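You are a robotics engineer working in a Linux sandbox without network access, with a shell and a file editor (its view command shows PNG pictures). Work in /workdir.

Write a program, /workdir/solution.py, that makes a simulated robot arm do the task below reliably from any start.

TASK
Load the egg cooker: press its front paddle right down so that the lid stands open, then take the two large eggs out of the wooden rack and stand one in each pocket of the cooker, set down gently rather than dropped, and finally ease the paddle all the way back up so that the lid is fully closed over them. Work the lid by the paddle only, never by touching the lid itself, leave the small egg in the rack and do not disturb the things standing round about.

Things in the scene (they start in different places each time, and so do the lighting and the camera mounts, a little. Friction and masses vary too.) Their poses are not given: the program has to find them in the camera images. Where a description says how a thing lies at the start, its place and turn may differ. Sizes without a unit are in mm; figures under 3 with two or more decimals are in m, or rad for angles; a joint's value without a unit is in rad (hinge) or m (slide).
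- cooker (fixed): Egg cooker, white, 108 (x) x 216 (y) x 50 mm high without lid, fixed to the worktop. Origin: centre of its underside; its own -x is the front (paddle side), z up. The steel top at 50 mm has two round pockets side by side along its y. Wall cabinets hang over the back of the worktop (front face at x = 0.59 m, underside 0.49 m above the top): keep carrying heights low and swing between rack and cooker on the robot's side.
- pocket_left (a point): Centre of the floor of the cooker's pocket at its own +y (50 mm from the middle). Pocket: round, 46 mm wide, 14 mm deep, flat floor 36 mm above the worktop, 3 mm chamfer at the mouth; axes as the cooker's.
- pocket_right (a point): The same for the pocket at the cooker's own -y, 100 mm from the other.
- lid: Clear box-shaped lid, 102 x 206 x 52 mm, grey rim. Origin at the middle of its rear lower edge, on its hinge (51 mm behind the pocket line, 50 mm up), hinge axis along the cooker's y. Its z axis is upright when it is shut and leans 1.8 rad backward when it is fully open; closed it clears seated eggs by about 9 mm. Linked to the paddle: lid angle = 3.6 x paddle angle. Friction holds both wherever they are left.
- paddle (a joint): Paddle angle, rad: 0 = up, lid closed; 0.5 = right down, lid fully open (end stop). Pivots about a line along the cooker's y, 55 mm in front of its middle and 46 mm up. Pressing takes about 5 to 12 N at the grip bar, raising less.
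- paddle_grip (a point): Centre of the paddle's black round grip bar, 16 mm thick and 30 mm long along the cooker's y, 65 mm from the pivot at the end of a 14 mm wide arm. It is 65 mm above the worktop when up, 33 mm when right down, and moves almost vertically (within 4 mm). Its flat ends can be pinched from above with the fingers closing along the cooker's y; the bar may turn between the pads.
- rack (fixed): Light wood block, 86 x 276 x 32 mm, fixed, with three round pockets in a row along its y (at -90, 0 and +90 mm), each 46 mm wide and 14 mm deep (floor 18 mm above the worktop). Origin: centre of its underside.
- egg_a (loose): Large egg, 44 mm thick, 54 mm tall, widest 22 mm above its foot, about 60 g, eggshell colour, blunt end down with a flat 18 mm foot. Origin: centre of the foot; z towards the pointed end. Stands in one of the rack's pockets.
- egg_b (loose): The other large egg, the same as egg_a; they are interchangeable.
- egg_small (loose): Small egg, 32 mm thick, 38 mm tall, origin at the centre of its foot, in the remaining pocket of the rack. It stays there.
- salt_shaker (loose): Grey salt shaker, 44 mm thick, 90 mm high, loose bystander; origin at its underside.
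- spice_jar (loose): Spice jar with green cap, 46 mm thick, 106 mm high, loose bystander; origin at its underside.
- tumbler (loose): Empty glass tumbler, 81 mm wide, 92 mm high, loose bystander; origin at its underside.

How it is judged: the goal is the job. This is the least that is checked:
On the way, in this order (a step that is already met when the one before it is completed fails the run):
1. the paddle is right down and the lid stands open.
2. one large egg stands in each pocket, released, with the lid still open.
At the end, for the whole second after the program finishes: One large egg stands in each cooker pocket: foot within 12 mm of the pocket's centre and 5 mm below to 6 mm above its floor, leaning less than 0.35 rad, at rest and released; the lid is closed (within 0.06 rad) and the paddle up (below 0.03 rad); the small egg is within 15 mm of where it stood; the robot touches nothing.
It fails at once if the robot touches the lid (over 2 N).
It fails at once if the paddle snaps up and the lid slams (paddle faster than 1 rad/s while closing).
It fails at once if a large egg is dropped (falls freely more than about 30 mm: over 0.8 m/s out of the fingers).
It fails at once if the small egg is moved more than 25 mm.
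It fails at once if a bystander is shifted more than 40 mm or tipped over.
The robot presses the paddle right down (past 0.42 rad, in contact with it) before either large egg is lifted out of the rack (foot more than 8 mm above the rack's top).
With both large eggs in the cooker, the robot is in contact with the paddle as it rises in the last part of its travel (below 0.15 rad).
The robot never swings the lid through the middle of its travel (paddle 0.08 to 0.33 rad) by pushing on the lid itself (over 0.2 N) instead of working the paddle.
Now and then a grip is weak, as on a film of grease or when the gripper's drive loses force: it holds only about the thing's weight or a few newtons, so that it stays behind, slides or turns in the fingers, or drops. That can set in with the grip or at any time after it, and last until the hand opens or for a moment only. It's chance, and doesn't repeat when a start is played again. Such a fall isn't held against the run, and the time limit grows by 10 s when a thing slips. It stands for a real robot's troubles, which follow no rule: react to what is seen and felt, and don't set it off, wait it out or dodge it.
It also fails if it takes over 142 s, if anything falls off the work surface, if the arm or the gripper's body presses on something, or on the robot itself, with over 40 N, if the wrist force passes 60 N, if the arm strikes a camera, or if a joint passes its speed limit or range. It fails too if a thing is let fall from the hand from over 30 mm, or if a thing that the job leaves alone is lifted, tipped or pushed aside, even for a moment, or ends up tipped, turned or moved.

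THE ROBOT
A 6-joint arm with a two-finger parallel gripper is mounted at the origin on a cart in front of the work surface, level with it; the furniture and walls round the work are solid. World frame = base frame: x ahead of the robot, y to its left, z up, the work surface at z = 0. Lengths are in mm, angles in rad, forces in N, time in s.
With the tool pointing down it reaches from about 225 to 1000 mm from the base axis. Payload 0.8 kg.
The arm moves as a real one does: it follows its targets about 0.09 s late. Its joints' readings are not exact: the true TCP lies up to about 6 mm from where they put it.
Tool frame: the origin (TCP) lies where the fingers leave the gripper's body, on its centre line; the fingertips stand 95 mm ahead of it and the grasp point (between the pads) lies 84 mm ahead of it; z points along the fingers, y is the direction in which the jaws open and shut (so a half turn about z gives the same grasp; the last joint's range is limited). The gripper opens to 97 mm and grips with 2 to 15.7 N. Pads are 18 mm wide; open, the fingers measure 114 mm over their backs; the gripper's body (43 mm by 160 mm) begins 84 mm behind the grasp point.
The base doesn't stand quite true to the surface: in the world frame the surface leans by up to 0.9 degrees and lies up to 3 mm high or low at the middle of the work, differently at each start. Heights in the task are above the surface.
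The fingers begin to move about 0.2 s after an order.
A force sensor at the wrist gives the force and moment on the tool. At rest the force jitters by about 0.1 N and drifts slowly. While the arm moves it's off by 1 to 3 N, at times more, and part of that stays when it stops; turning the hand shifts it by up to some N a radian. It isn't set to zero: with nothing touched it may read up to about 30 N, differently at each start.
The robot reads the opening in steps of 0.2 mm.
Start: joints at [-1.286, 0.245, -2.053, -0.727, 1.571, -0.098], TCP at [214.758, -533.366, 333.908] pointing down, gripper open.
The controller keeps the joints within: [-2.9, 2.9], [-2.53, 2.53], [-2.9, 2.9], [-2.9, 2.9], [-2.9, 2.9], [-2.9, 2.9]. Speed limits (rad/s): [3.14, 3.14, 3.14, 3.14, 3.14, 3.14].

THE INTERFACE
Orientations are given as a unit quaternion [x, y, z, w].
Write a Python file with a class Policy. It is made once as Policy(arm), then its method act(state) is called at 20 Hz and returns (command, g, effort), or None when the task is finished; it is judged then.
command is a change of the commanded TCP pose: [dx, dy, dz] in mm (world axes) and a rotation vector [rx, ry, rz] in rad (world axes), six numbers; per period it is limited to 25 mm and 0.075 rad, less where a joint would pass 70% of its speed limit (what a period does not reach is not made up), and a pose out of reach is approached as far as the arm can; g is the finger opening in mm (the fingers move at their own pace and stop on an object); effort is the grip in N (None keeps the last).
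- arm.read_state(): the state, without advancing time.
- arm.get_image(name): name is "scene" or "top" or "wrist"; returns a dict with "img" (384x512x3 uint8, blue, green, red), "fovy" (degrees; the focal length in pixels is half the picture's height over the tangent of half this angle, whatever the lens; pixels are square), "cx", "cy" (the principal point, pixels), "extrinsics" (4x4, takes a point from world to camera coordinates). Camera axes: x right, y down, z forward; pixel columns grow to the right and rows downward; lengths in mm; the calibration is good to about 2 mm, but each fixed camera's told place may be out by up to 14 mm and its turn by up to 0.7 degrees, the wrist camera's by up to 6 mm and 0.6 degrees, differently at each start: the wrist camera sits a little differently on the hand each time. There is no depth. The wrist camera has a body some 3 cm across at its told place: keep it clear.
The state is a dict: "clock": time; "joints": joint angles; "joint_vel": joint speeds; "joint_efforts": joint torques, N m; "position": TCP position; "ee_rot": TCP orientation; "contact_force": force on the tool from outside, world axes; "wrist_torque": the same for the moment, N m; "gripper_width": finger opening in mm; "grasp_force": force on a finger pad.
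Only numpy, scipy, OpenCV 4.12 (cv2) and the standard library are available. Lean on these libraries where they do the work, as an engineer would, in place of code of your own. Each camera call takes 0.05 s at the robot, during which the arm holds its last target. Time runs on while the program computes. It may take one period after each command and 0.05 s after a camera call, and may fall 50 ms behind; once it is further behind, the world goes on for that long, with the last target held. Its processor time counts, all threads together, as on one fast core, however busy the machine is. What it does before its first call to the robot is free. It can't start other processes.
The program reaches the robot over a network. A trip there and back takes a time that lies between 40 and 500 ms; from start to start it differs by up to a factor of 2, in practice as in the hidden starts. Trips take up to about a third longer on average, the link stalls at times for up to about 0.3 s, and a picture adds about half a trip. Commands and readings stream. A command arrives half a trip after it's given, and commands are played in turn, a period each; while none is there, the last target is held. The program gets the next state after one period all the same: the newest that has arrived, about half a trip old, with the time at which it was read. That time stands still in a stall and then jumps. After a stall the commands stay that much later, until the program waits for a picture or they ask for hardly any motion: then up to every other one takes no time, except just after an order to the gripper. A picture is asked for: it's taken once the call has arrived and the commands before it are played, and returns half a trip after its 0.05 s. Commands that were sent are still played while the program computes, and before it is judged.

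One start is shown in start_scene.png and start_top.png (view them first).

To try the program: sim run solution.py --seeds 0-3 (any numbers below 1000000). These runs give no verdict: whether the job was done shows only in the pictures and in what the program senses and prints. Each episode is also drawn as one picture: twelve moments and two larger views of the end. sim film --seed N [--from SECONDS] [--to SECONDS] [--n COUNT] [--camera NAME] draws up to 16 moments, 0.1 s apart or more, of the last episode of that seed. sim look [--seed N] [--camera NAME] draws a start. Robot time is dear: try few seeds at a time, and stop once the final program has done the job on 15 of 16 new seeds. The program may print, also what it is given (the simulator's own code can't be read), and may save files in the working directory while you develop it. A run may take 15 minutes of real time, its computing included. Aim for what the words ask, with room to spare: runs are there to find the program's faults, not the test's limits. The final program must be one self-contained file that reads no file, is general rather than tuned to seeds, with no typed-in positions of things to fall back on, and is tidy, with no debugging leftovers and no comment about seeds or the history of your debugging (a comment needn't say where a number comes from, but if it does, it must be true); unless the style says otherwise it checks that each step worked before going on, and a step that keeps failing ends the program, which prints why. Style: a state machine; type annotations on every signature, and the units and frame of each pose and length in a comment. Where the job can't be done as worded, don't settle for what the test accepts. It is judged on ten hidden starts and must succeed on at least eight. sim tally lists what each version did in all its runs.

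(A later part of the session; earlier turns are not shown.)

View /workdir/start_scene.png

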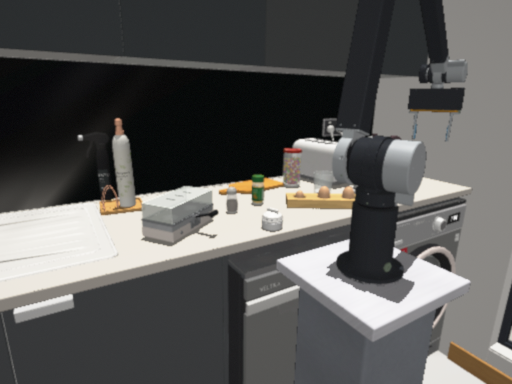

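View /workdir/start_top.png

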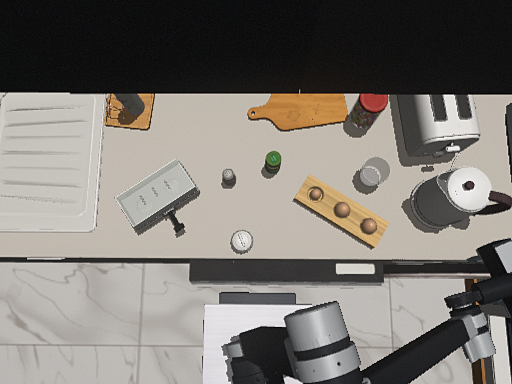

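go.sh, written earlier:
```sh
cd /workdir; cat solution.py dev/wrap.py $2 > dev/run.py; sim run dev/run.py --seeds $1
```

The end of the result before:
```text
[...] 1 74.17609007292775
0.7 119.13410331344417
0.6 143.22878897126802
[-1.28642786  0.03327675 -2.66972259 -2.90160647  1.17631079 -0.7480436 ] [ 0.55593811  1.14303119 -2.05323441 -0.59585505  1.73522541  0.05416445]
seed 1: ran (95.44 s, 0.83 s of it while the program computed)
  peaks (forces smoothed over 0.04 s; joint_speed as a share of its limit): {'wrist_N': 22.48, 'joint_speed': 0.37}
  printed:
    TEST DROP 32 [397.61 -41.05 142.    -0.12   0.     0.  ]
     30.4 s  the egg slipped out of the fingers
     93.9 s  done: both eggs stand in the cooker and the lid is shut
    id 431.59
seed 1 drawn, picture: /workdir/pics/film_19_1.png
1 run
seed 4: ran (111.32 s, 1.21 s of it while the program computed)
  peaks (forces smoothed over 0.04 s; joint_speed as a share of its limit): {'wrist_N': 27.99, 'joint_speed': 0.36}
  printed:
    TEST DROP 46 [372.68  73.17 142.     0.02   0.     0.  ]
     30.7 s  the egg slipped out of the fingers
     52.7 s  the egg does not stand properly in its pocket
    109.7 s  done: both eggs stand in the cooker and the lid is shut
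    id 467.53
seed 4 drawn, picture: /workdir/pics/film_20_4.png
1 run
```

```bash
cd /workdir; python3 - <<'E'
import pickle,numpy as np
from scipy.optimize import fsolve
for n in ('431.59','467.53'):
    p,l=pickle.load(open(f'data/{n}.pkl','rb'));q=np.array([x[0]['joints'] for x in l]);i=q[:,3].argmin();print(q.min(0).round(2),q.max(0).round(2),l[i][1].round(2),q[i].round(2))
for r in (480,510,550,600):
  for z in (58,100,142):
    o=[]
    for t in (.5,.6,.7):
        R=r-204*np.sin(t)-147.5*np.cos(t);Z=z+204*np.cos(t)-147.5*np.sin(t)-245.5
        a,b=fsolve(lambda x:[490.5*np.sin(x[0])+408.9*np.sin(x[1])-R,490.5*np.cos(x[0])+408.9*np.cos(x[1])-Z],[.6,3]); o.append((round(np.pi/2-t-b,2),round(a-b,2)))
    print(r,z,np.array(o).ravel())
E
grep -h ^rack data/*.txt; sed -n '/LOST_EGG/,$p' data/467.53.txt | grep END | cut -c1-190
```

View /workdir/pics/film_20_4.png

```text
[-1.29  0.03 -2.65 -2.6   1.1  -0.67] [ 0.52  1.   -2.05 -0.43  1.67 -0.03] [ 4.2545e+02  3.2359e+02  6.1250e+01  7.4000e-01  7.0000e-01 -9.0000e-02] [ 0.52  1.   -2.46 -2.6   1.63 -0.23]
[-1.29  0.05 -2.64 -2.54  1.42 -0.35] [ 0.53  0.98 -2.05 -0.44  1.7   0.14] [4.4497e+02 3.3079e+02 1.0935e+02 4.6000e-01 7.1000e-01 1.6000e-01] [ 0.5   0.98 -2.42 -2.54  1.66  0.14]
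480 58 [-2.39 -2.57 -2.59 -2.57 -2.77 -2.56]
480 100 [-2.26 -2.59 -2.47 -2.61 -2.67 -2.61]
480 142 [-2.1  -2.6  -2.32 -2.62 -2.53 -2.63]
510 58 [-2.29 -2.5  -2.48 -2.51 -2.66 -2.5 ]
510 100 [-2.17 -2.52 -2.37 -2.54 -2.56 -2.54]
510 142 [-2.03 -2.53 -2.23 -2.55 -2.43 -2.56]
550 58 [-2.17 -2.41 -2.36 -2.41 -2.53 -2.41]
550 100 [-2.06 -2.42 -2.25 -2.44 -2.44 -2.44]
550 142 [-1.94 -2.43 -2.13 -2.45 -2.32 -2.46]
600 58 [-2.05 -2.28 -2.22 -2.29 -2.39 -2.29]
600 100 [-1.95 -2.3  -2.13 -2.32 -2.3  -2.32]
600 142 [-1.84 -2.31 -2.02 -2.33 -2.2  -2.34]
rack [ 413.3  -255.74    0.72] cooker [457.75 286.72  -0.61] toperr [-7.34 20.51 -0.74] wood 0.5046005249023438 0.550706684589386
rack [ 437.77 -235.96   -3.76] cooker [478.75 270.17  -1.3 ] toperr [  3.52 -10.81   3.75] wood 0.3839232921600342 0.47354453802108765
rack [ 442.28 -138.65   -2.46] cooker [472.19 344.12   2.  ] toperr [14.2   5.39  2.47] wood 0.45393869280815125 0.5222158432006836
rack [ 425.64 -241.17    3.4 ] cooker [470.63 283.26   1.08] toperr [-10.6    7.2   -3.43] wood 0.4132506251335144 0.4863118529319763
rack [ 415.43 -147.08    1.2 ] cooker [444.22 317.41   5.26] toperr [ 8.13 -0.43 -1.2 ] wood 0.38556891679763794 0.43636029958724976
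   END LOST_EGG peakF=0.0 paddle=0.500 held=[-0.9  -0.06 89.83] [-0.02  0.   -1.  ] egg=[ 425.94 -241.64   43.4 ] [0. 0. 1.] hand=[432.94 291.6  142.     0.38   0.     0.  ]
   END FIND_EGG peakF=2.8 paddle=0.500 held=[-0.9  -0.06 89.83] [-0.02  0.   -1.  ] egg=[400.25 169.36  27.13] [0.62 0.74 0.25] hand=[371.46  97.55 157.     0.45   0.     0.  ]
   END PICK peakF=2.2 paddle=0.500 held=[ 3.1   0.07 90.82] [ 0.89 -0.21 -0.4 ] egg=[400.25 169.36  27.13] [0.62 0.74 0.25] hand=[400.25 169.36  37.13   0.65  -0.5    0.  ]
   END CARRY peakF=3.1 paddle=0.500 held=[ 3.1   0.07 90.82] [ 0.89 -0.21 -0.4 ] egg=[400.25 169.36  27.13] [0.62 0.74 0.25] hand=[446.14 327.07  93.48   0.45   0.7    0.15]
   END SET_DOWN peakF=16.9 paddle=0.500 held=[ 2.49  0.2  91.83] [ 0.91 -0.2  -0.37] egg=[449.93 328.47  65.97] [0.38 0.26 0.89] hand=[444.97 330.79  68.21   0.46   0.71   0.16]
   END INSPECT peakF=18.0 paddle=0.496 held=[ 2.49  0.2  91.83] [ 0.91 -0.2  -0.37] egg=[449.93 328.47  65.97] [0.38 0.26 0.89] hand=[426.72 235.25 212.25   0.44  -0.01  -0.02]
   END FIND_EGG peakF=2.8 paddle=0.496 held=[ 2.49  0.2  91.83] [ 0.91 -0.2  -0.37] egg=[452.83 330.86  61.72] [0.38 0.28 0.88] hand=[431.81 237.79 157.     0.45   0.     0.  ]
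   END PICK peakF=2.8 paddle=0.496 held=[-0.11 -0.12 89.11] [ 0.51 -0.07 -0.86] egg=[452.83 330.86  61.72] [0.38 0.28 0.88] hand=[452.83 330.86  71.72   0.57   0.     0.  ]
   END CARRY peakF=2.1 paddle=0.496 held=[-0.11 -0.12 89.11] [ 0.51 -0.07 -0.86] egg=[452.83 330.86  61.72] [0.38 0.28 0.88] hand=[449.53 328.41  89.82   0.45   0.54   0.07]
   END SET_DOWN peakF=10.8 paddle=0.496 held=[-1.22  0.46 89.41] [ 0.54 -0.05 -0.84] egg=[449.74 328.8   62.14] [-0. -0.  1.] hand=[449.99 329.23  62.71   0.45   0.57   0.05]
   END INSPECT peakF=12.4 paddle=0.497 held=[-1.22  0.46 89.41] [ 0.54 -0.05 -0.84] egg=[449.74 328.8   62.14] [-0. -0.  1.] hand=[425.6  239.51 213.79   0.45   0.     0.  ]
   END FIND_EGG peakF=3.5 paddle=0.497 held=[-1.22  0.46 89.41] [ 0.54 -0.05 -0.84] egg=[ 379.32 -318.34   43.87] [0. 0. 1.] hand=[ 366.91 -310.66  142.     -0.54    0.      0.  ]
   END PICK peakF=2.6 paddle=0.497 held=[ 0.   -0.11 87.84] [-0. -0. -1.] egg=[ 379.32 -318.34   43.87] [0. 0. 1.] hand=[ 379.32 -318.34   53.87   -0.54    0.      0.  ]
   END CARRY peakF=3.1 paddle=0.497 held=[ 0.   -0.11 87.84] [-0. -0. -1.] egg=[ 379.32 -318.34   43.87] [0. 0. 1.] hand=[492.87 238.34  84.41   0.45   0.     0.  ]
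   END SET_DOWN peakF=15.9 paddle=0.497 held=[ 0.52  0.12 87.67] [-0.01 -0.02 -1.  ] egg=[493.09 238.52  59.29] [-0.02  0.01  1.  ] hand=[492.31 238.32  57.64   0.45   0.     0.  ]
   END INSPECT peakF=8.9 paddle=0.500 held=[ 0.52  0.12 87.67] [-0.01 -0.02 -1.  ] egg=[493.09 238.52  59.29] [-0.02  0.01  1.  ] hand=[425.6  239.51 213.79   0.45   0.     0.  ]
   END CLOSE_LID peakF=28.7 paddle=0.500 held=[ 0.52  0.12 87.67] [-0.01 -0.02 -1.  ] egg=[493.09 238.52  59.29] [-0.02  0.01  1.  ] hand=[366.26 232.67  63.95   0.45   0.     0.  ]
   END CONFIRM peakF=2.7 paddle=0.001 held=[ 0.52  0.12 87.67] [-0.01 -0.02 -1.  ] egg=[493.09 238.52  59.29] [-0.02  0.01  1.  ] hand=[425.6  239.51 213.79   0.45   0.     0.  ]
```

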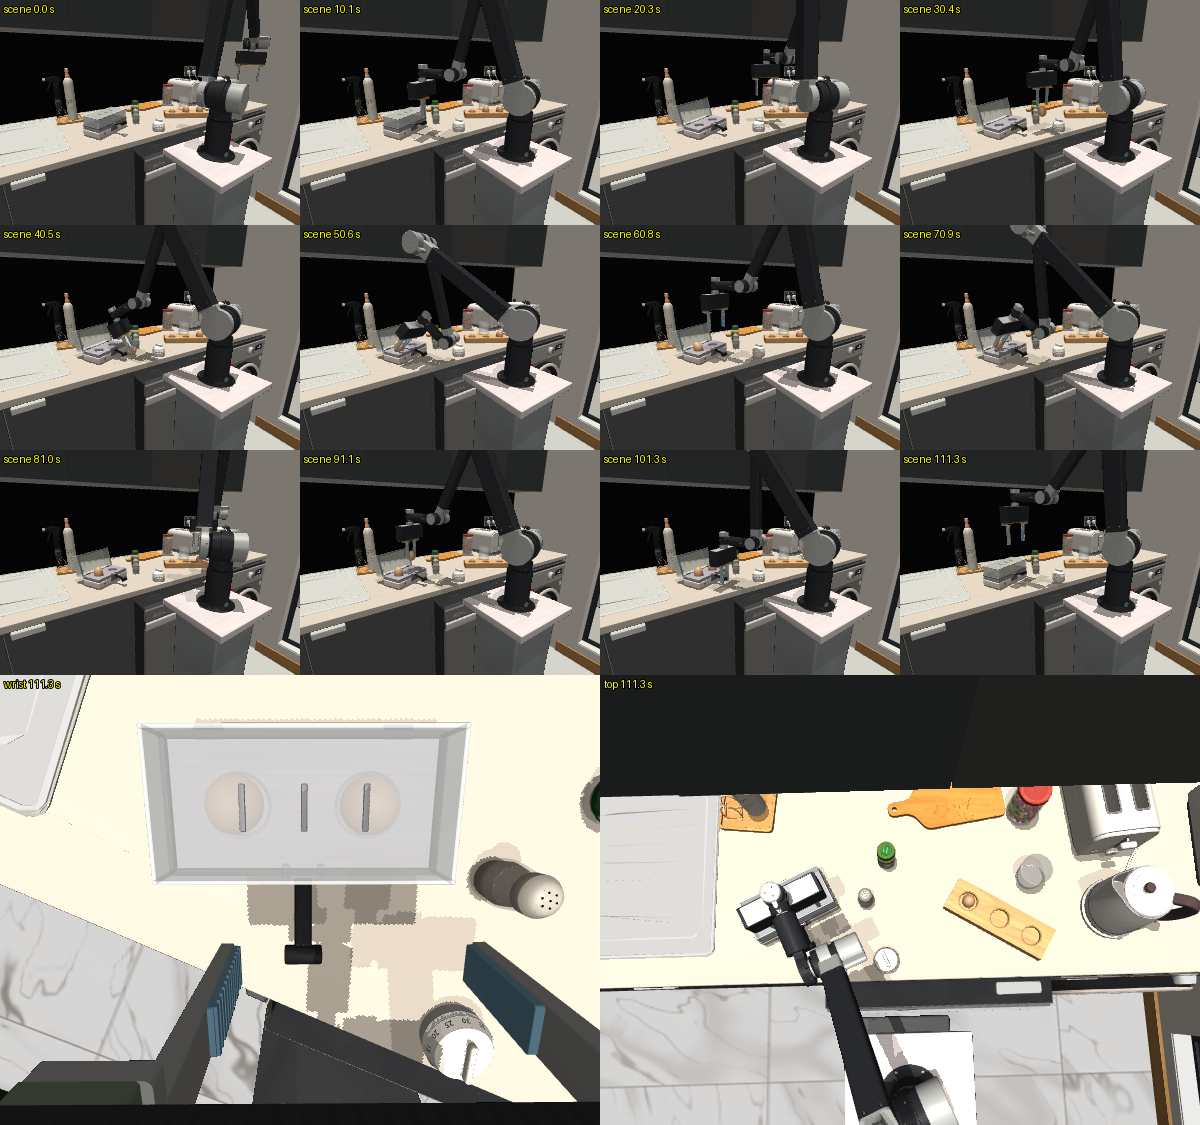

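```bash
cd /workdir/dev; python3 - <<'E'
from ed import edit
edit(('''        if (np.abs(actual - self.hand) > (3, 3, 3, 0.02, 0.02, 0.02)).any():
''','''        astray = (np.abs(actual - self.hand) > (3, 3, 3, 0.02, 0.02, 0.02)).any()
        if astray and self.aloft():
'''),
('''    def wait(self''','''    def aloft(self) -> bool:
        """Whether the hand is at carrying height or above, and so touches nothing."""
        return bool(self.hand[2] > CARRY_HEIGHT - 1)

    def wait(self'''),
("        if self.hand[2] > CARRY_HEIGHT - 1:\n","        if self.aloft():\n"),
("raised(goal, 26)","raised(goal, 15)"),
('''        yield from robot.move(raised(goal, 16))
        if not (yield from robot.move(raised(goal, 1), SLOW, robot.pushed(5))):''','''        if not (yield from robot.move(raised(goal, 1.5), SLOW, robot.pushed(5))):'''),
)
E
cat > slip.py <<'E'

_Q=Policy
class Policy(_Q):
    a=b=0
    def hook(s,r):
        if s.a==0 and s.cur=='PICK' and r[1]==0 and r[0][2]>0: s.a=1; print('TEST egg stays')
        if s.a==1:
            if r[1]>0: s.a=2
            else: return r[0],46,r[2]
        if s.b==0 and s.cur=='CLOSE_LID' and r[1]==0 and s.robot.hand[2]>40: s.b=1; print('TEST bar slips')
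        if s.b==1:
            if r[1]>0: s.b=2
            else: return r[0],0,2
        return r
E
cat drop.py - > srch.py <<'E'
    def lost_egg(s):
        r=yield from super().lost_egg(); s.leads.pop(0); return r
E
sh go.sh 5 dev/slip.py; sh go.sh 1 dev/srch.py
```

```text
seed 5: ran (97.3 s, 0.89 s of it while the program computed)
  peaks (forces smoothed over 0.04 s; joint_speed as a share of its limit): {'wrist_N': 29.44, 'joint_speed': 0.28}
  printed:
    TEST egg stays
     29.1 s  the grip on the egg did not hold
    TEST bar slips
     86.1 s  the paddle is only up to 0.35 rad
     95.7 s  done: both eggs stand in the cooker and the lid is shut
    id 459.10
seed 5 drawn, picture: /workdir/pics/film_21_5.png
1 run
seed 1: ran (122.17 s, 1.28 s of it while the program computed)
  peaks (forces smoothed over 0.04 s; joint_speed as a share of its limit): {'wrist_N': 24.19, 'joint_speed': 0.35}
  printed:
    TEST DROP 32 [397.49 -41.05 142.    -0.12   0.     0.  ]
     30.6 s  the egg slipped out of the fingers
     81.9 s  the egg does not stand properly in its pocket
    120.6 s  done: both eggs stand in the cooker and the lid is shut
    id 431.59
seed 1 drawn, picture: /workdir/pics/film_22_1.png
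1 run
```

```bash
cd /workdir/dev; python3 - <<'E'
from ed import edit
edit(("RACK, guess, (5, 5,","RACK, guess,\n                             (5, 5,"),
('''        yield from self.robot.move(raised(self.robot.hand, COOKER_VIEWPOINT[2] - self.robot.hand[2]))
''','''        hand = self.robot.hand
        yield from self.robot.move(raised(hand, COOKER_VIEWPOINT[2] - hand[2]))
'''),
("goal: float, unloaded: Array)","goal: float,\n                     unloaded: Array)"),
('''        settled = [self.small_egg, *apply(self.cooker, COOKER_SEATS)[sorted(self.loaded)]]
''',''),("for other in settled)","for other in self.settled_eggs())"),
("(self.small_egg, *self.leads, *apply(self.cooker, COOKER_SEATS)[sorted(self.loaded)])","self.settled_eggs() + self.leads"),
('''    def loose_eggs(''','''    def settled_eggs(self) -> list[Array]:
        """Centres (mm, world) of the eggs that are to stay where they are."""
        return [self.small_egg, *apply(self.cooker, COOKER_SEATS)[sorted(self.loaded)]]

    def loose_eggs('''),
('''        unknown = ~(within(RACK, on_rack, (25, 25, 200)) | within(COOKER, on_cooker, (30, 30, 200)))
''','''        known = within(RACK, on_rack, (25, 25, 200)) | within(COOKER, on_cooker, (30, 30, 200))
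'''),("clutter[unknown &","clutter[~known &"))
E
cd ..; awk 'length>100' solution.py; python3 -m pyflakes solution.py; sim run solution.py --seeds 100-103; sim run solution.py --seeds 104-107
```

```text
        for turn, pitch in itertools.product(np.linspace(-2.5, 2.5, 41), (0, 0.3, -0.3, -0.5, -0.7)):
seed 100: ran (71.77 s, 0.61 s of it while the program computed)
  peaks (forces smoothed over 0.04 s; joint_speed as a share of its limit): {'wrist_N': 20.73, 'joint_speed': 0.3}
  printed:
     70.3 s  done: both eggs stand in the cooker and the lid is shut
seed 101: ran (70.29 s, 0.61 s of it while the program computed)
  peaks (forces smoothed over 0.04 s; joint_speed as a share of its limit): {'wrist_N': 25.9, 'joint_speed': 0.32}
  printed:
     68.9 s  done: both eggs stand in the cooker and the lid is shut
seed 102: ran (83.0 s, 0.58 s of it while the program computed)
  peaks (forces smoothed over 0.04 s; joint_speed as a share of its limit): {'wrist_N': 35.75, 'joint_speed': 0.3}
  printed:
     49.6 s  the grip on the egg did not hold
     81.5 s  done: both eggs stand in the cooker and the lid is shut
seed 103: ran (72.2 s, 0.57 s of it while the program computed)
  peaks (forces smoothed over 0.04 s; joint_speed as a share of its limit): {'wrist_N': 18.42, 'joint_speed': 0.31}
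  printed:
     70.8 s  done: both eggs stand in the cooker and the lid is shut
seed 100 drawn, picture: /workdir/pics/film_26_100.png
seed 101 drawn, picture: /workdir/pics/film_26_101.png
seed 102 drawn, picture: /workdir/pics/film_26_102.png
seed 103 drawn, picture: /workdir/pics/film_26_103.png
4 run
seed 104: ran (14.42 s, 0.42 s of it while the program computed)
  peaks (forces smoothed over 0.04 s; joint_speed as a share of its limit): {'wrist_N': 0.89, 'joint_speed': 0.5}
  printed:
      8.9 s  the lid's outline is not seen clearly
     10.2 s  the lid's outline is not seen clearly
     11.5 s  the lid's outline is not seen clearly
     12.9 s  the lid's outline is not seen clearly
     12.9 s  giving up in MEASURE_COOKER: too many attempts
seed 105: ran (82.29 s, 0.6 s of it while the program computed)
  peaks (forces smoothed over 0.04 s; joint_speed as a share of its limit): {'wrist_N': 27.73, 'joint_speed': 0.3}
  printed:
     80.7 s  done: both eggs stand in the cooker and the lid is shut
seed 106: ran (76.18 s, 0.62 s of it while the program computed)
  peaks (forces smoothed over 0.04 s; joint_speed as a share of its limit): {'wrist_N': 24.1, 'joint_speed': 0.3}
  printed:
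     74.7 s  done: both eggs stand in the cooker and the lid is shut
seed 107: ran (76.7 s, 0.56 s of it while the program computed)
  peaks (forces smoothed over 0.04 s; joint_speed as a share of its limit): {'wrist_N': 22.98, 'joint_speed': 0.31}
  printed:
     75.2 s  done: both eggs stand in the cooker and the lid is shut
seed 104 drawn, picture: /workdir/pics/film_30_104.png
seed 105 drawn, picture: /workdir/pics/film_30_105.png
seed 106 drawn, picture: /workdir/pics/film_30_106.png
seed 107 drawn, picture: /workdir/pics/film_30_107.png
4 run
```

View /workdir/pics/film_30_104.png

```bash
cd /workdir; sim film --seed 102 --from 46.5 --to 51 --n 16 --camera wrist; cp $(ls -t pics/part*|head -1) dev/m2.png; sh dev/go.sh 104; cat $(ls -t data/*.txt|head -1)|cut -c1-200
```

View /workdir/dev/m2.png

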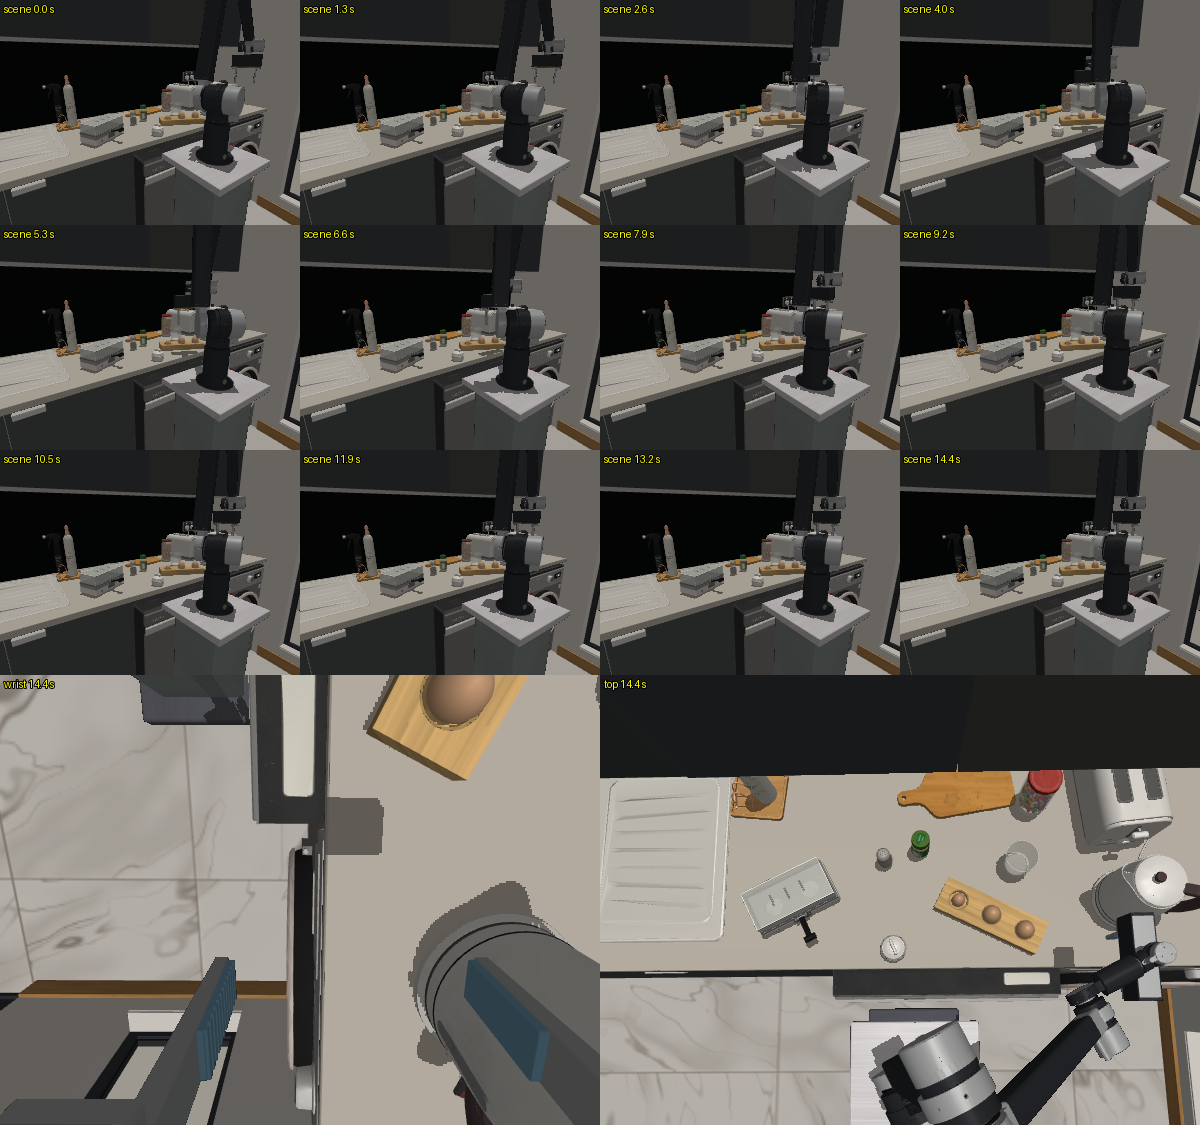

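```text
picture: /workdir/pics/part_2_102.png
seed 104: ran (14.41 s, 0.38 s of it while the program computed)
  peaks (forces smoothed over 0.04 s; joint_speed as a share of its limit): {'wrist_N': 0.76, 'joint_speed': 0.5}
  printed:
      8.9 s  the lid's outline is not seen clearly
     10.2 s  the lid's outline is not seen clearly
     11.5 s  the lid's outline is not seen clearly
     12.9 s  the lid's outline is not seen clearly
     12.9 s  giving up in MEASURE_COOKER: too many attempts
    id 435.31
seed 104 drawn, picture: /workdir/pics/film_31_104.png
1 run
0.0 SURVEY
   pic 0 top 0.5
   fit n=8 [ 1.75 -0.58 -0.03  0.   -0.    0.01] q=1.00
   END SURVEY peakF=2.8 paddle=0.000 held=[0. 0. 0.] [0. 0. 1.] egg=[0. 0. 0.] [0. 0. 1.] hand=[ 350.21 -183.24  164.96   -0.45    0.      0.  ]
2.7 MEASURE_RACK
   pic 1 wrist 4.2
   fit n=8 [-3.3  -1.49 -1.42] q=0.99
   pic 2 wrist 5.3
   fit n=8 [15.   -4.23 -2.24 -0.    0.   -0.01] q=1.00
   fit n=336 [-0.   -0.23  0.14] q=1.00
   fit n=336 [ 0.05 -0.16  0.14] q=1.00
   fit n=336 [-0.22 -0.35 -0.14] q=1.00
   END MEASURE_RACK peakF=3.0 paddle=0.000 held=[0. 0. 0.] [0. 0. 1.] egg=[0. 0. 0.] [0. 0. 1.] hand=[ 350.21 -183.24  164.96   -0.45    0.      0.  ]
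5.3 MEASURE_COOKER
   pic 3 wrist 8.9
   fit n=8 [-11.13 -34.35   6.72   0.01   0.    -0.3 ] q=0.09
   END MEASURE_COOKER peakF=3.3 paddle=0.000 held=[0. 0. 0.] [0. 0. 1.] egg=[0. 0. 0.] [0. 0. 1.] hand=[ 275.67 -424.33  209.77    1.57    0.      0.  ]
8.9 MEASURE_COOKER
   pic 4 wrist 10.2
   fit n=8 [-14.66 -36.98  13.06  -0.    -0.    -0.32] q=0.09
   END MEASURE_COOKER peakF=1.2 paddle=0.000 held=[0. 0. 0.] [0. 0. 1.] egg=[0. 0. 0.] [0. 0. 1.] hand=[ 275.67 -424.33  209.77    1.57    0.      0.  ]
10.2 MEASURE_COOKER
   pic 5 wrist 11.5
   fit n=8 [-13.92 -33.75  13.63   0.02  -0.    -0.31] q=0.08
   END MEASURE_COOKER peakF=0.3 paddle=0.000 held=[0. 0. 0.] [0. 0. 1.] egg=[0. 0. 0.] [0. 0. 1.] hand=[ 275.67 -424.33  209.77    1.57    0.      0.  ]
11.5 MEASURE_COOKER
   pic 6 wrist 12.9
   fit n=8 [-13.76 -34.69  11.76  -0.     0.    -0.31] q=0.09
   END MEASURE_COOKER peakF=0.3 paddle=0.000 held=[0. 0. 0.] [0. 0. 1.] egg=[0. 0. 0.] [0. 0. 1.] hand=[ 275.67 -424.33  209.77    1.57    0.      0.  ]
rack [ 408.98 -199.62   -2.26] cooker [ 255.67 -362.33   -2.23] toperr [-11.67  10.33   2.23] wood 0.43982136249542236 0.4867425560951233
```

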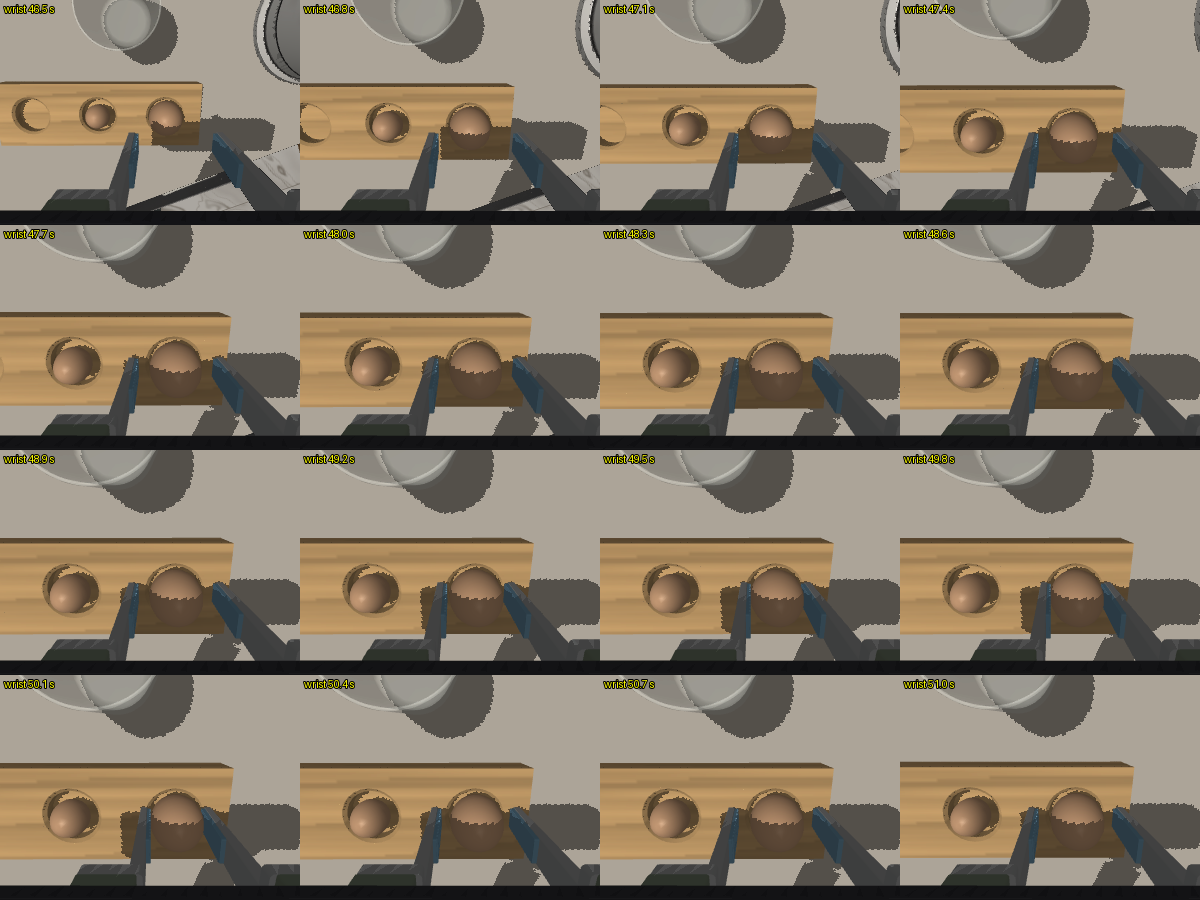

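```bash
cd /workdir; mkdir -p dev/looks; for s in 104 $(seq 200 259); do f=$(sim look --seed $s --camera top | awk '{print $2}'); mv $f dev/looks/$s.png; done; for i in $(seq 1 12); do cp pics/look_$i.png dev/looks/$i.png; done
cd dev; python3 - <<'E'
from ed import edit
edit(("scores = np.zeros((len","scores = np.ones((len"),
('''            score += cv2.filter2D(plan, -1, inside / inside.sum() - around / around.sum())
''','''            contrast = cv2.filter2D(plan, -1, inside / inside.sum() - around / around.sum())
            score *= np.maximum(contrast, 0)
'''),
('''    colourless = -top.yellow.clip(-0.1, 0.16) / 0.08
    black = (top.grey < 0.3 * np.percentile(top.grey, 75)).astype(np.float32)
    paddle = lattice((-122, -60), (-6, 6), (46, 60))  # mm, cooker frame
    return find_boxes(top, [(COOKER, colourless), (paddle, black)])
''','''    brightness = top.grey / np.percentile(top.grey, 75)
    worktop = np.percentile(top.yellow[brightness > 0.4], 80)
    colourless = np.where(brightness > 0.4, (worktop - top.yellow).clip(0, 0.07), 0)
    black = np.interp(brightness, (0.22, 0.36), (1, 0))
    lever = lattice((-110, -60), (-6, 6), (46, 60))  # mm, cooker frame
    return find_boxes(top, [(COOKER, colourless), (lever, black), (BAR + bar_centre(0), black)])
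'''),
("made of boxes (mm","made of convex parts (mm"),("each bright in its own feature","each high in its feature"),
("220.0, 15.0, 2.0","220.0, 15.0, 1.4"),
('''        for turn, pitch in itertools.product(np.linspace(-2.5, 2.5, 41), (0, 0.3, -0.3, -0.5, -0.7)):''','''        turns, pitches = np.linspace(-2.5, 2.5, 41), (0, 0.3, -0.3, -0.5, -0.7)  # rad
        for turn, pitch in itertools.product(turns, pitches):'''))
E
cd ..; sed -i 's/find_boxes/find_shape/g; s/for box, feature in parts/for part, feature in parts/; s/box\[:, 2\].max()/part[:, 2].max()/; s/(0, 0, yaw)), box)/(0, 0, yaw)), part)/' solution.py; awk 'length>100' solution.py
cat > dev/t6.py <<'E'
import sys,pickle,glob,types,cv2,numpy as np
src=open('solution.py').read().replace("    return frame((xs[row","    MG.append(scores.max()/scores.max(0)[np.hypot(xs-xs[row,column],ys-ys[row,column])>100].max())\n    return frame((xs[row")
MG=[];exec(src)
d=pickle.load(open('dev/p0.pkl','rb'))['top'];o=[]
for f in sorted(glob.glob('dev/looks/*')):
    d['img']=cv2.imread(f); v=View(d,d['extrinsics']); r,c=find_rack(v),find_cooker(v)
    o.append([int(f[10:-4]),*r[:2,3],bearing(r[:3,0]),*c[:2,3],bearing(c[:3,0]),*MG[-2:],wood_colour(v,r)])
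np.set_printoptions(precision=2,suppress=True,linewidth=200);o=np.array(o);print(len(o),o.min(0),o.max(0),o[o[:,8].argsort()[:4]],o[o[:,7].argsort()[:4]],sep='\n')
E
python3 dev/t6.py
```

```text
73
[   1.    351.54 -290.99   -0.61  200.   -248.      0.39    1.18    1.36    0.36]
[ 259.    458.03 -101.39   -0.25  504.    376.      1.37    1.95   26.45    0.5 ]
[[ 222.    405.19 -175.9    -0.41  200.   -248.      1.37    1.64    1.36    0.39]
 [   5.    411.49 -223.12   -0.58  480.    300.      0.46    1.65    2.89    0.44]
 [   7.    409.78 -129.96   -0.31  452.    376.      0.59    1.59    3.52    0.45]
 [ 201.    356.81 -170.97   -0.35  376.    324.      0.65    1.66    3.68    0.42]]
[[   6.    458.03 -122.86   -0.52  504.    360.      0.46    1.18    5.5     0.36]
 [ 219.    391.28 -173.35   -0.55  456.    292.      0.72    1.24    5.92    0.45]
 [ 249.    410.74 -186.31   -0.47  448.    304.      0.46    1.26    4.55    0.42]
 [ 258.    427.68 -162.79   -0.45  476.    324.      0.46    1.28    5.18    0.4 ]]
```

```bash
cd /workdir; python3 - <<'E'
import pickle
from solution import *
d=pickle.load(open('dev/p0.pkl','rb'))['top'];o=[]
for s in (222,5,6):
    d['img']=cv2.imread(f'dev/looks/{s}.png'); top=View(d,d['extrinsics']); b=top.grey/np.percentile(top.grey,75); w=np.percentile(top.yellow[b>.4],80)
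    print(w,np.percentile(top.grey,75),top.yellow[98:108,285:310].mean())
    c=np.where(b>.4,(w-top.yellow).clip(0,.07),0)/.07
    o.append(np.hstack([d['img']]+[cv2.cvtColor((x*255).astype(np.uint8),8) for x in (c,np.interp(b,(.22,.36),(1,0)))]))
cv2.imwrite('dev/m.png',np.vstack(o))
E
```

View /workdir/dev/m.png

```text
0.0766926 149.33333 0.65130705
0.102515526 184.66667 0.7472022
0.05574202 158.0 0.6479878
```

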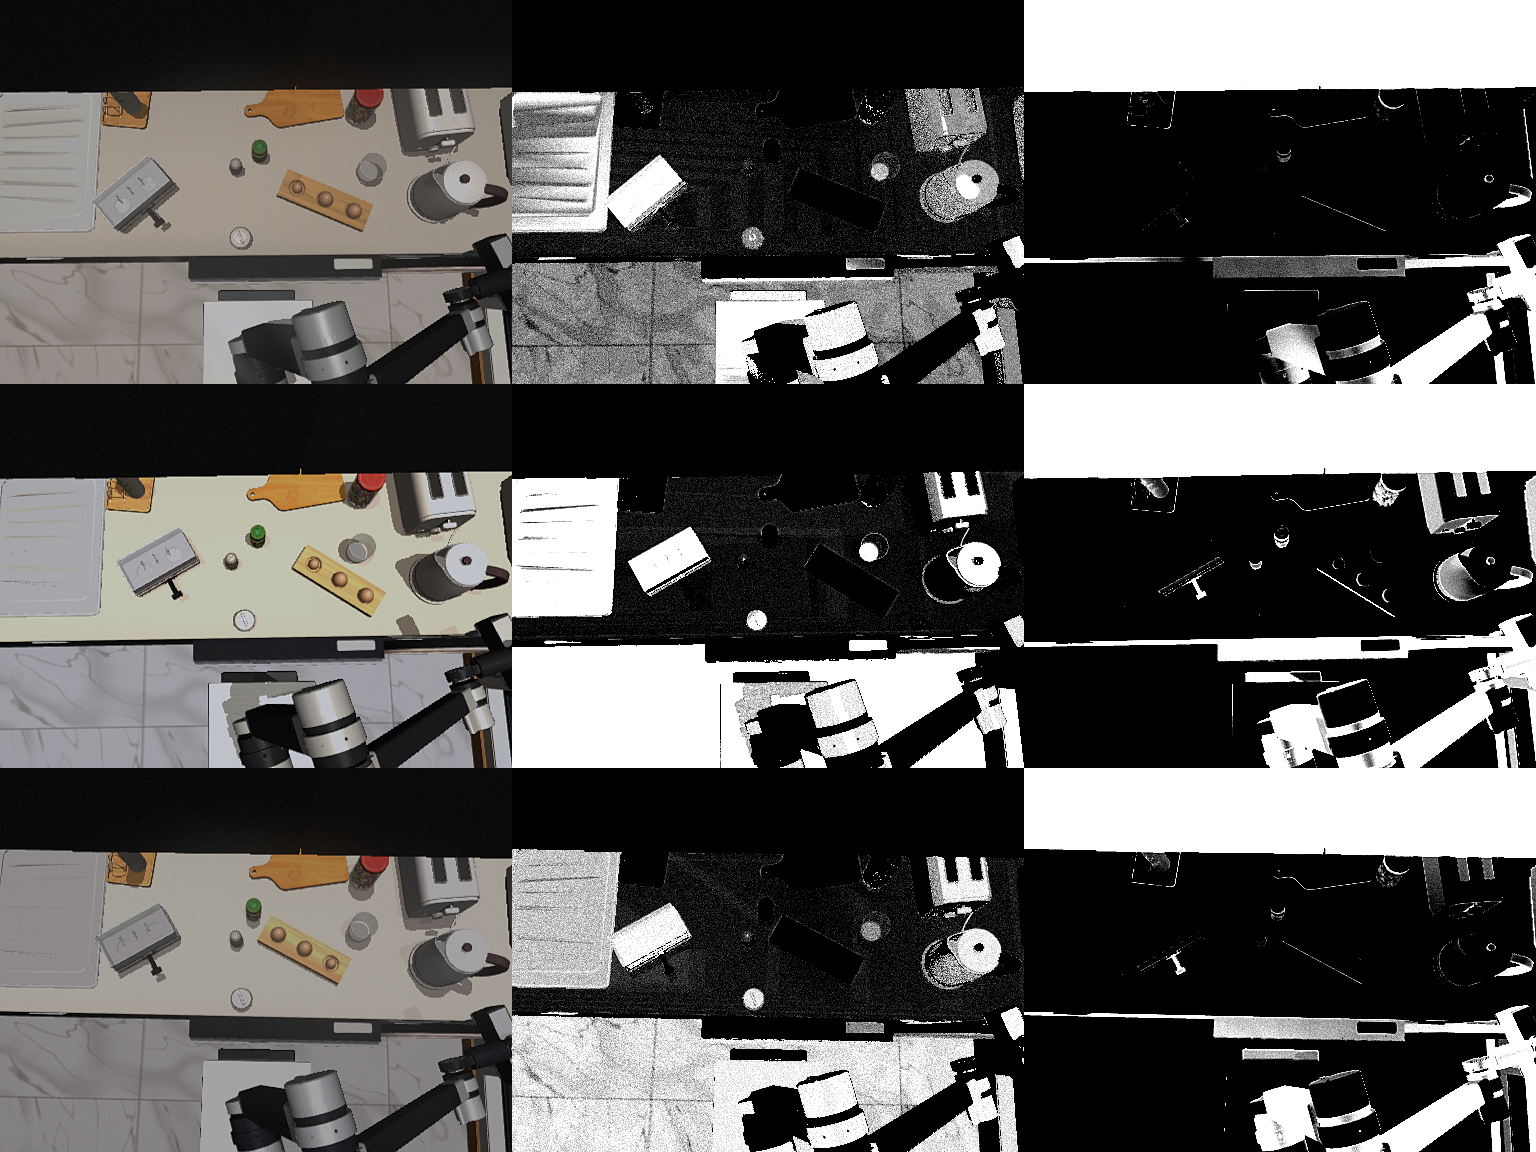

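```bash
cd /workdir/dev; python3 - <<'E'
from ed import edit
edit(("(0.22, 0.36), (1, 0)","(0.15, 0.7), (1, 0)"),
("[(COOKER, colourless), (lever, black), (BAR","[(COOKER, colourless), (LID, colourless),\n                            (lever, black), (BAR"),
("    guess = find_shape(top, [(RACK, top.yellow.clip(0.15, 0.35))])","    light_wood = np.interp(top.yellow, (0.12, 0.22, 0.53, 0.68), (0, 1, 1, 0))\n    guess = find_shape(top, [(RACK, light_wood)])"),
("0.45 * np.percentile","0.6 * np.percentile"))
E
cd ..; python3 dev/t6.py; python3 - <<'E'
import pickle,glob,re
from solution import *
import solution as S
np.set_printoptions(precision=2,suppress=True,linewidth=200)
fo=S.fit_outline;Q=[]
def f2(*a):
    r=fo(*a);Q.append(r[1]);return r
S.fit_outline=f2
for f in ['431.59','460.23','467.53','474.53','459.10','451.16']:
    p,l=pickle.load(open(f'data/{f}.pkl','rb')); t=open(f'data/{f}.txt').read()
    ks=re.findall(r'\d (?:INSPECT|CONFIRM)\n   pic (\d+)',t)
    for hz in (0,.25):
        H=lambda k:{**p[k][0],'img':(p[k][0]['img']*(1-hz)+hz*170).astype(np.uint8)}
        V=lambda k:View(H(k),p[k][0]['extrinsics'])
        st=p['1'][1];M=p['1'][0]['extrinsics']@frame(st['position'],Rotation.from_quat(st['ee_rot']).as_rotvec())
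        o,q0=pad_offset(View(H('1'),M),st['gripper_width'])
        v=V('3');c,q=fit_pose([(v,-v.yellow.clip(-.1,.2))],LID,find_cooker(V('0')),(15,15,6,.01,.01,.08),(50,30,12,5,2))
        r=[]
        for k in ks: Q.clear(); a=paddle_angle(V(k),c); r.append(f'{-1 if a is None else a:.2f}/{max(Q):.2f}')
        print(f,hz,o[:3,3],round(q0,2),c[:3,3],round(q,2),r)
E
```

```text
73
[   1.    351.54 -284.94   -0.61  376.    256.      0.39    1.62    6.32    0.36]
[ 259.    457.99 -101.39   -0.25  500.    372.      0.72    1.99   85.4     0.5 ]
[[   7.    409.78 -129.96   -0.31  456.    368.      0.52    1.89    6.32    0.45]
 [ 218.    385.18 -173.08   -0.55  448.    356.      0.65    1.88    6.79    0.46]
 [ 207.    392.03 -237.17   -0.58  460.    256.      0.46    1.94    8.27    0.49]
 [ 250.    419.41 -165.11   -0.41  464.    316.      0.46    1.92   11.19    0.45]]
[[ 226.    428.55 -284.94   -0.6   476.    260.      0.72    1.62   22.22    0.47]
 [ 235.    411.68 -155.96   -0.51  456.    336.      0.39    1.75   57.82    0.44]
 [   6.    457.99 -122.89   -0.52  500.    356.      0.46    1.76   16.24    0.36]
 [ 200.    416.42 -155.83   -0.5   476.    352.      0.46    1.78   34.37    0.46]]
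431.59 0 [-2.73 -3.82 -0.62] 0.98 [453.12 287.77   0.03] 0.99 ['0.50/0.79', '0.50/0.82', '0.50/0.82', '0.50/0.82', '0.00/1.00']
431.59 0.25 [-2.71 -3.82 -0.6 ] 0.94 [453.07 287.78   0.16] 0.88 ['0.50/0.71', '0.50/0.79', '0.50/0.82', '0.50/0.79', '0.00/0.92']
460.23 0 [-5.08  0.89  0.58] 0.97 [468.52 341.15   1.43] 0.92 ['0.50/0.71', '0.50/0.79', '0.50/0.89', '0.00/0.98']
460.23 0.25 [-5.13  0.9   0.64] 0.96 [468.47 341.14   1.27] 0.82 ['0.50/0.75', '0.50/0.79', '0.50/0.93', '0.00/0.89']
467.53 0 [1.05 0.34 4.79] 0.94 [471.78 283.47  -3.7 ] 1.0 ['0.50/0.71', '0.49/0.82', '0.49/0.89', '0.50/0.82', '0.00/1.00']
467.53 0.25 [1.01 0.34 4.88] 0.95 [471.75 283.51  -3.72] 0.99 ['0.50/0.61', '0.49/0.82', '0.49/0.75', '0.50/0.71', '0.00/0.99']
474.53 0 [-3.42  2.18 -1.31] 0.87 [441.94 314.02   6.53] 0.99 ['0.50/0.75', '0.50/0.64', '0.50/0.68', '0.00/0.99']
474.53 0.25 [-3.46  2.19 -1.26] 0.86 [441.94 314.09   6.53] 0.98 ['0.50/0.75', '0.50/0.71', '0.50/0.75', '0.00/0.99']
459.10 0 [3.47 1.57 2.56] 0.94 [511.53 299.85  -0.49] 1.0 ['0.50/0.79', '0.50/0.79', '0.50/0.86', '0.35/0.79', '0.00/1.00']
459.10 0.25 [3.47 1.57 2.63] 0.95 [511.58 299.86  -0.48] 1.0 ['0.50/0.82', '0.50/0.82', '0.50/0.86', '0.34/0.79', '0.00/1.00']
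451.16 0 [-0.05  0.42 -2.16] 0.93 [478.84 269.51   0.91] 0.98 ['0.50/0.86', '0.50/0.79']
451.16 0.25 [-0.07  0.42 -2.16] 0.95 [478.93 269.59   0.95] 0.96 ['0.50/0.86', '0.50/0.86']
```

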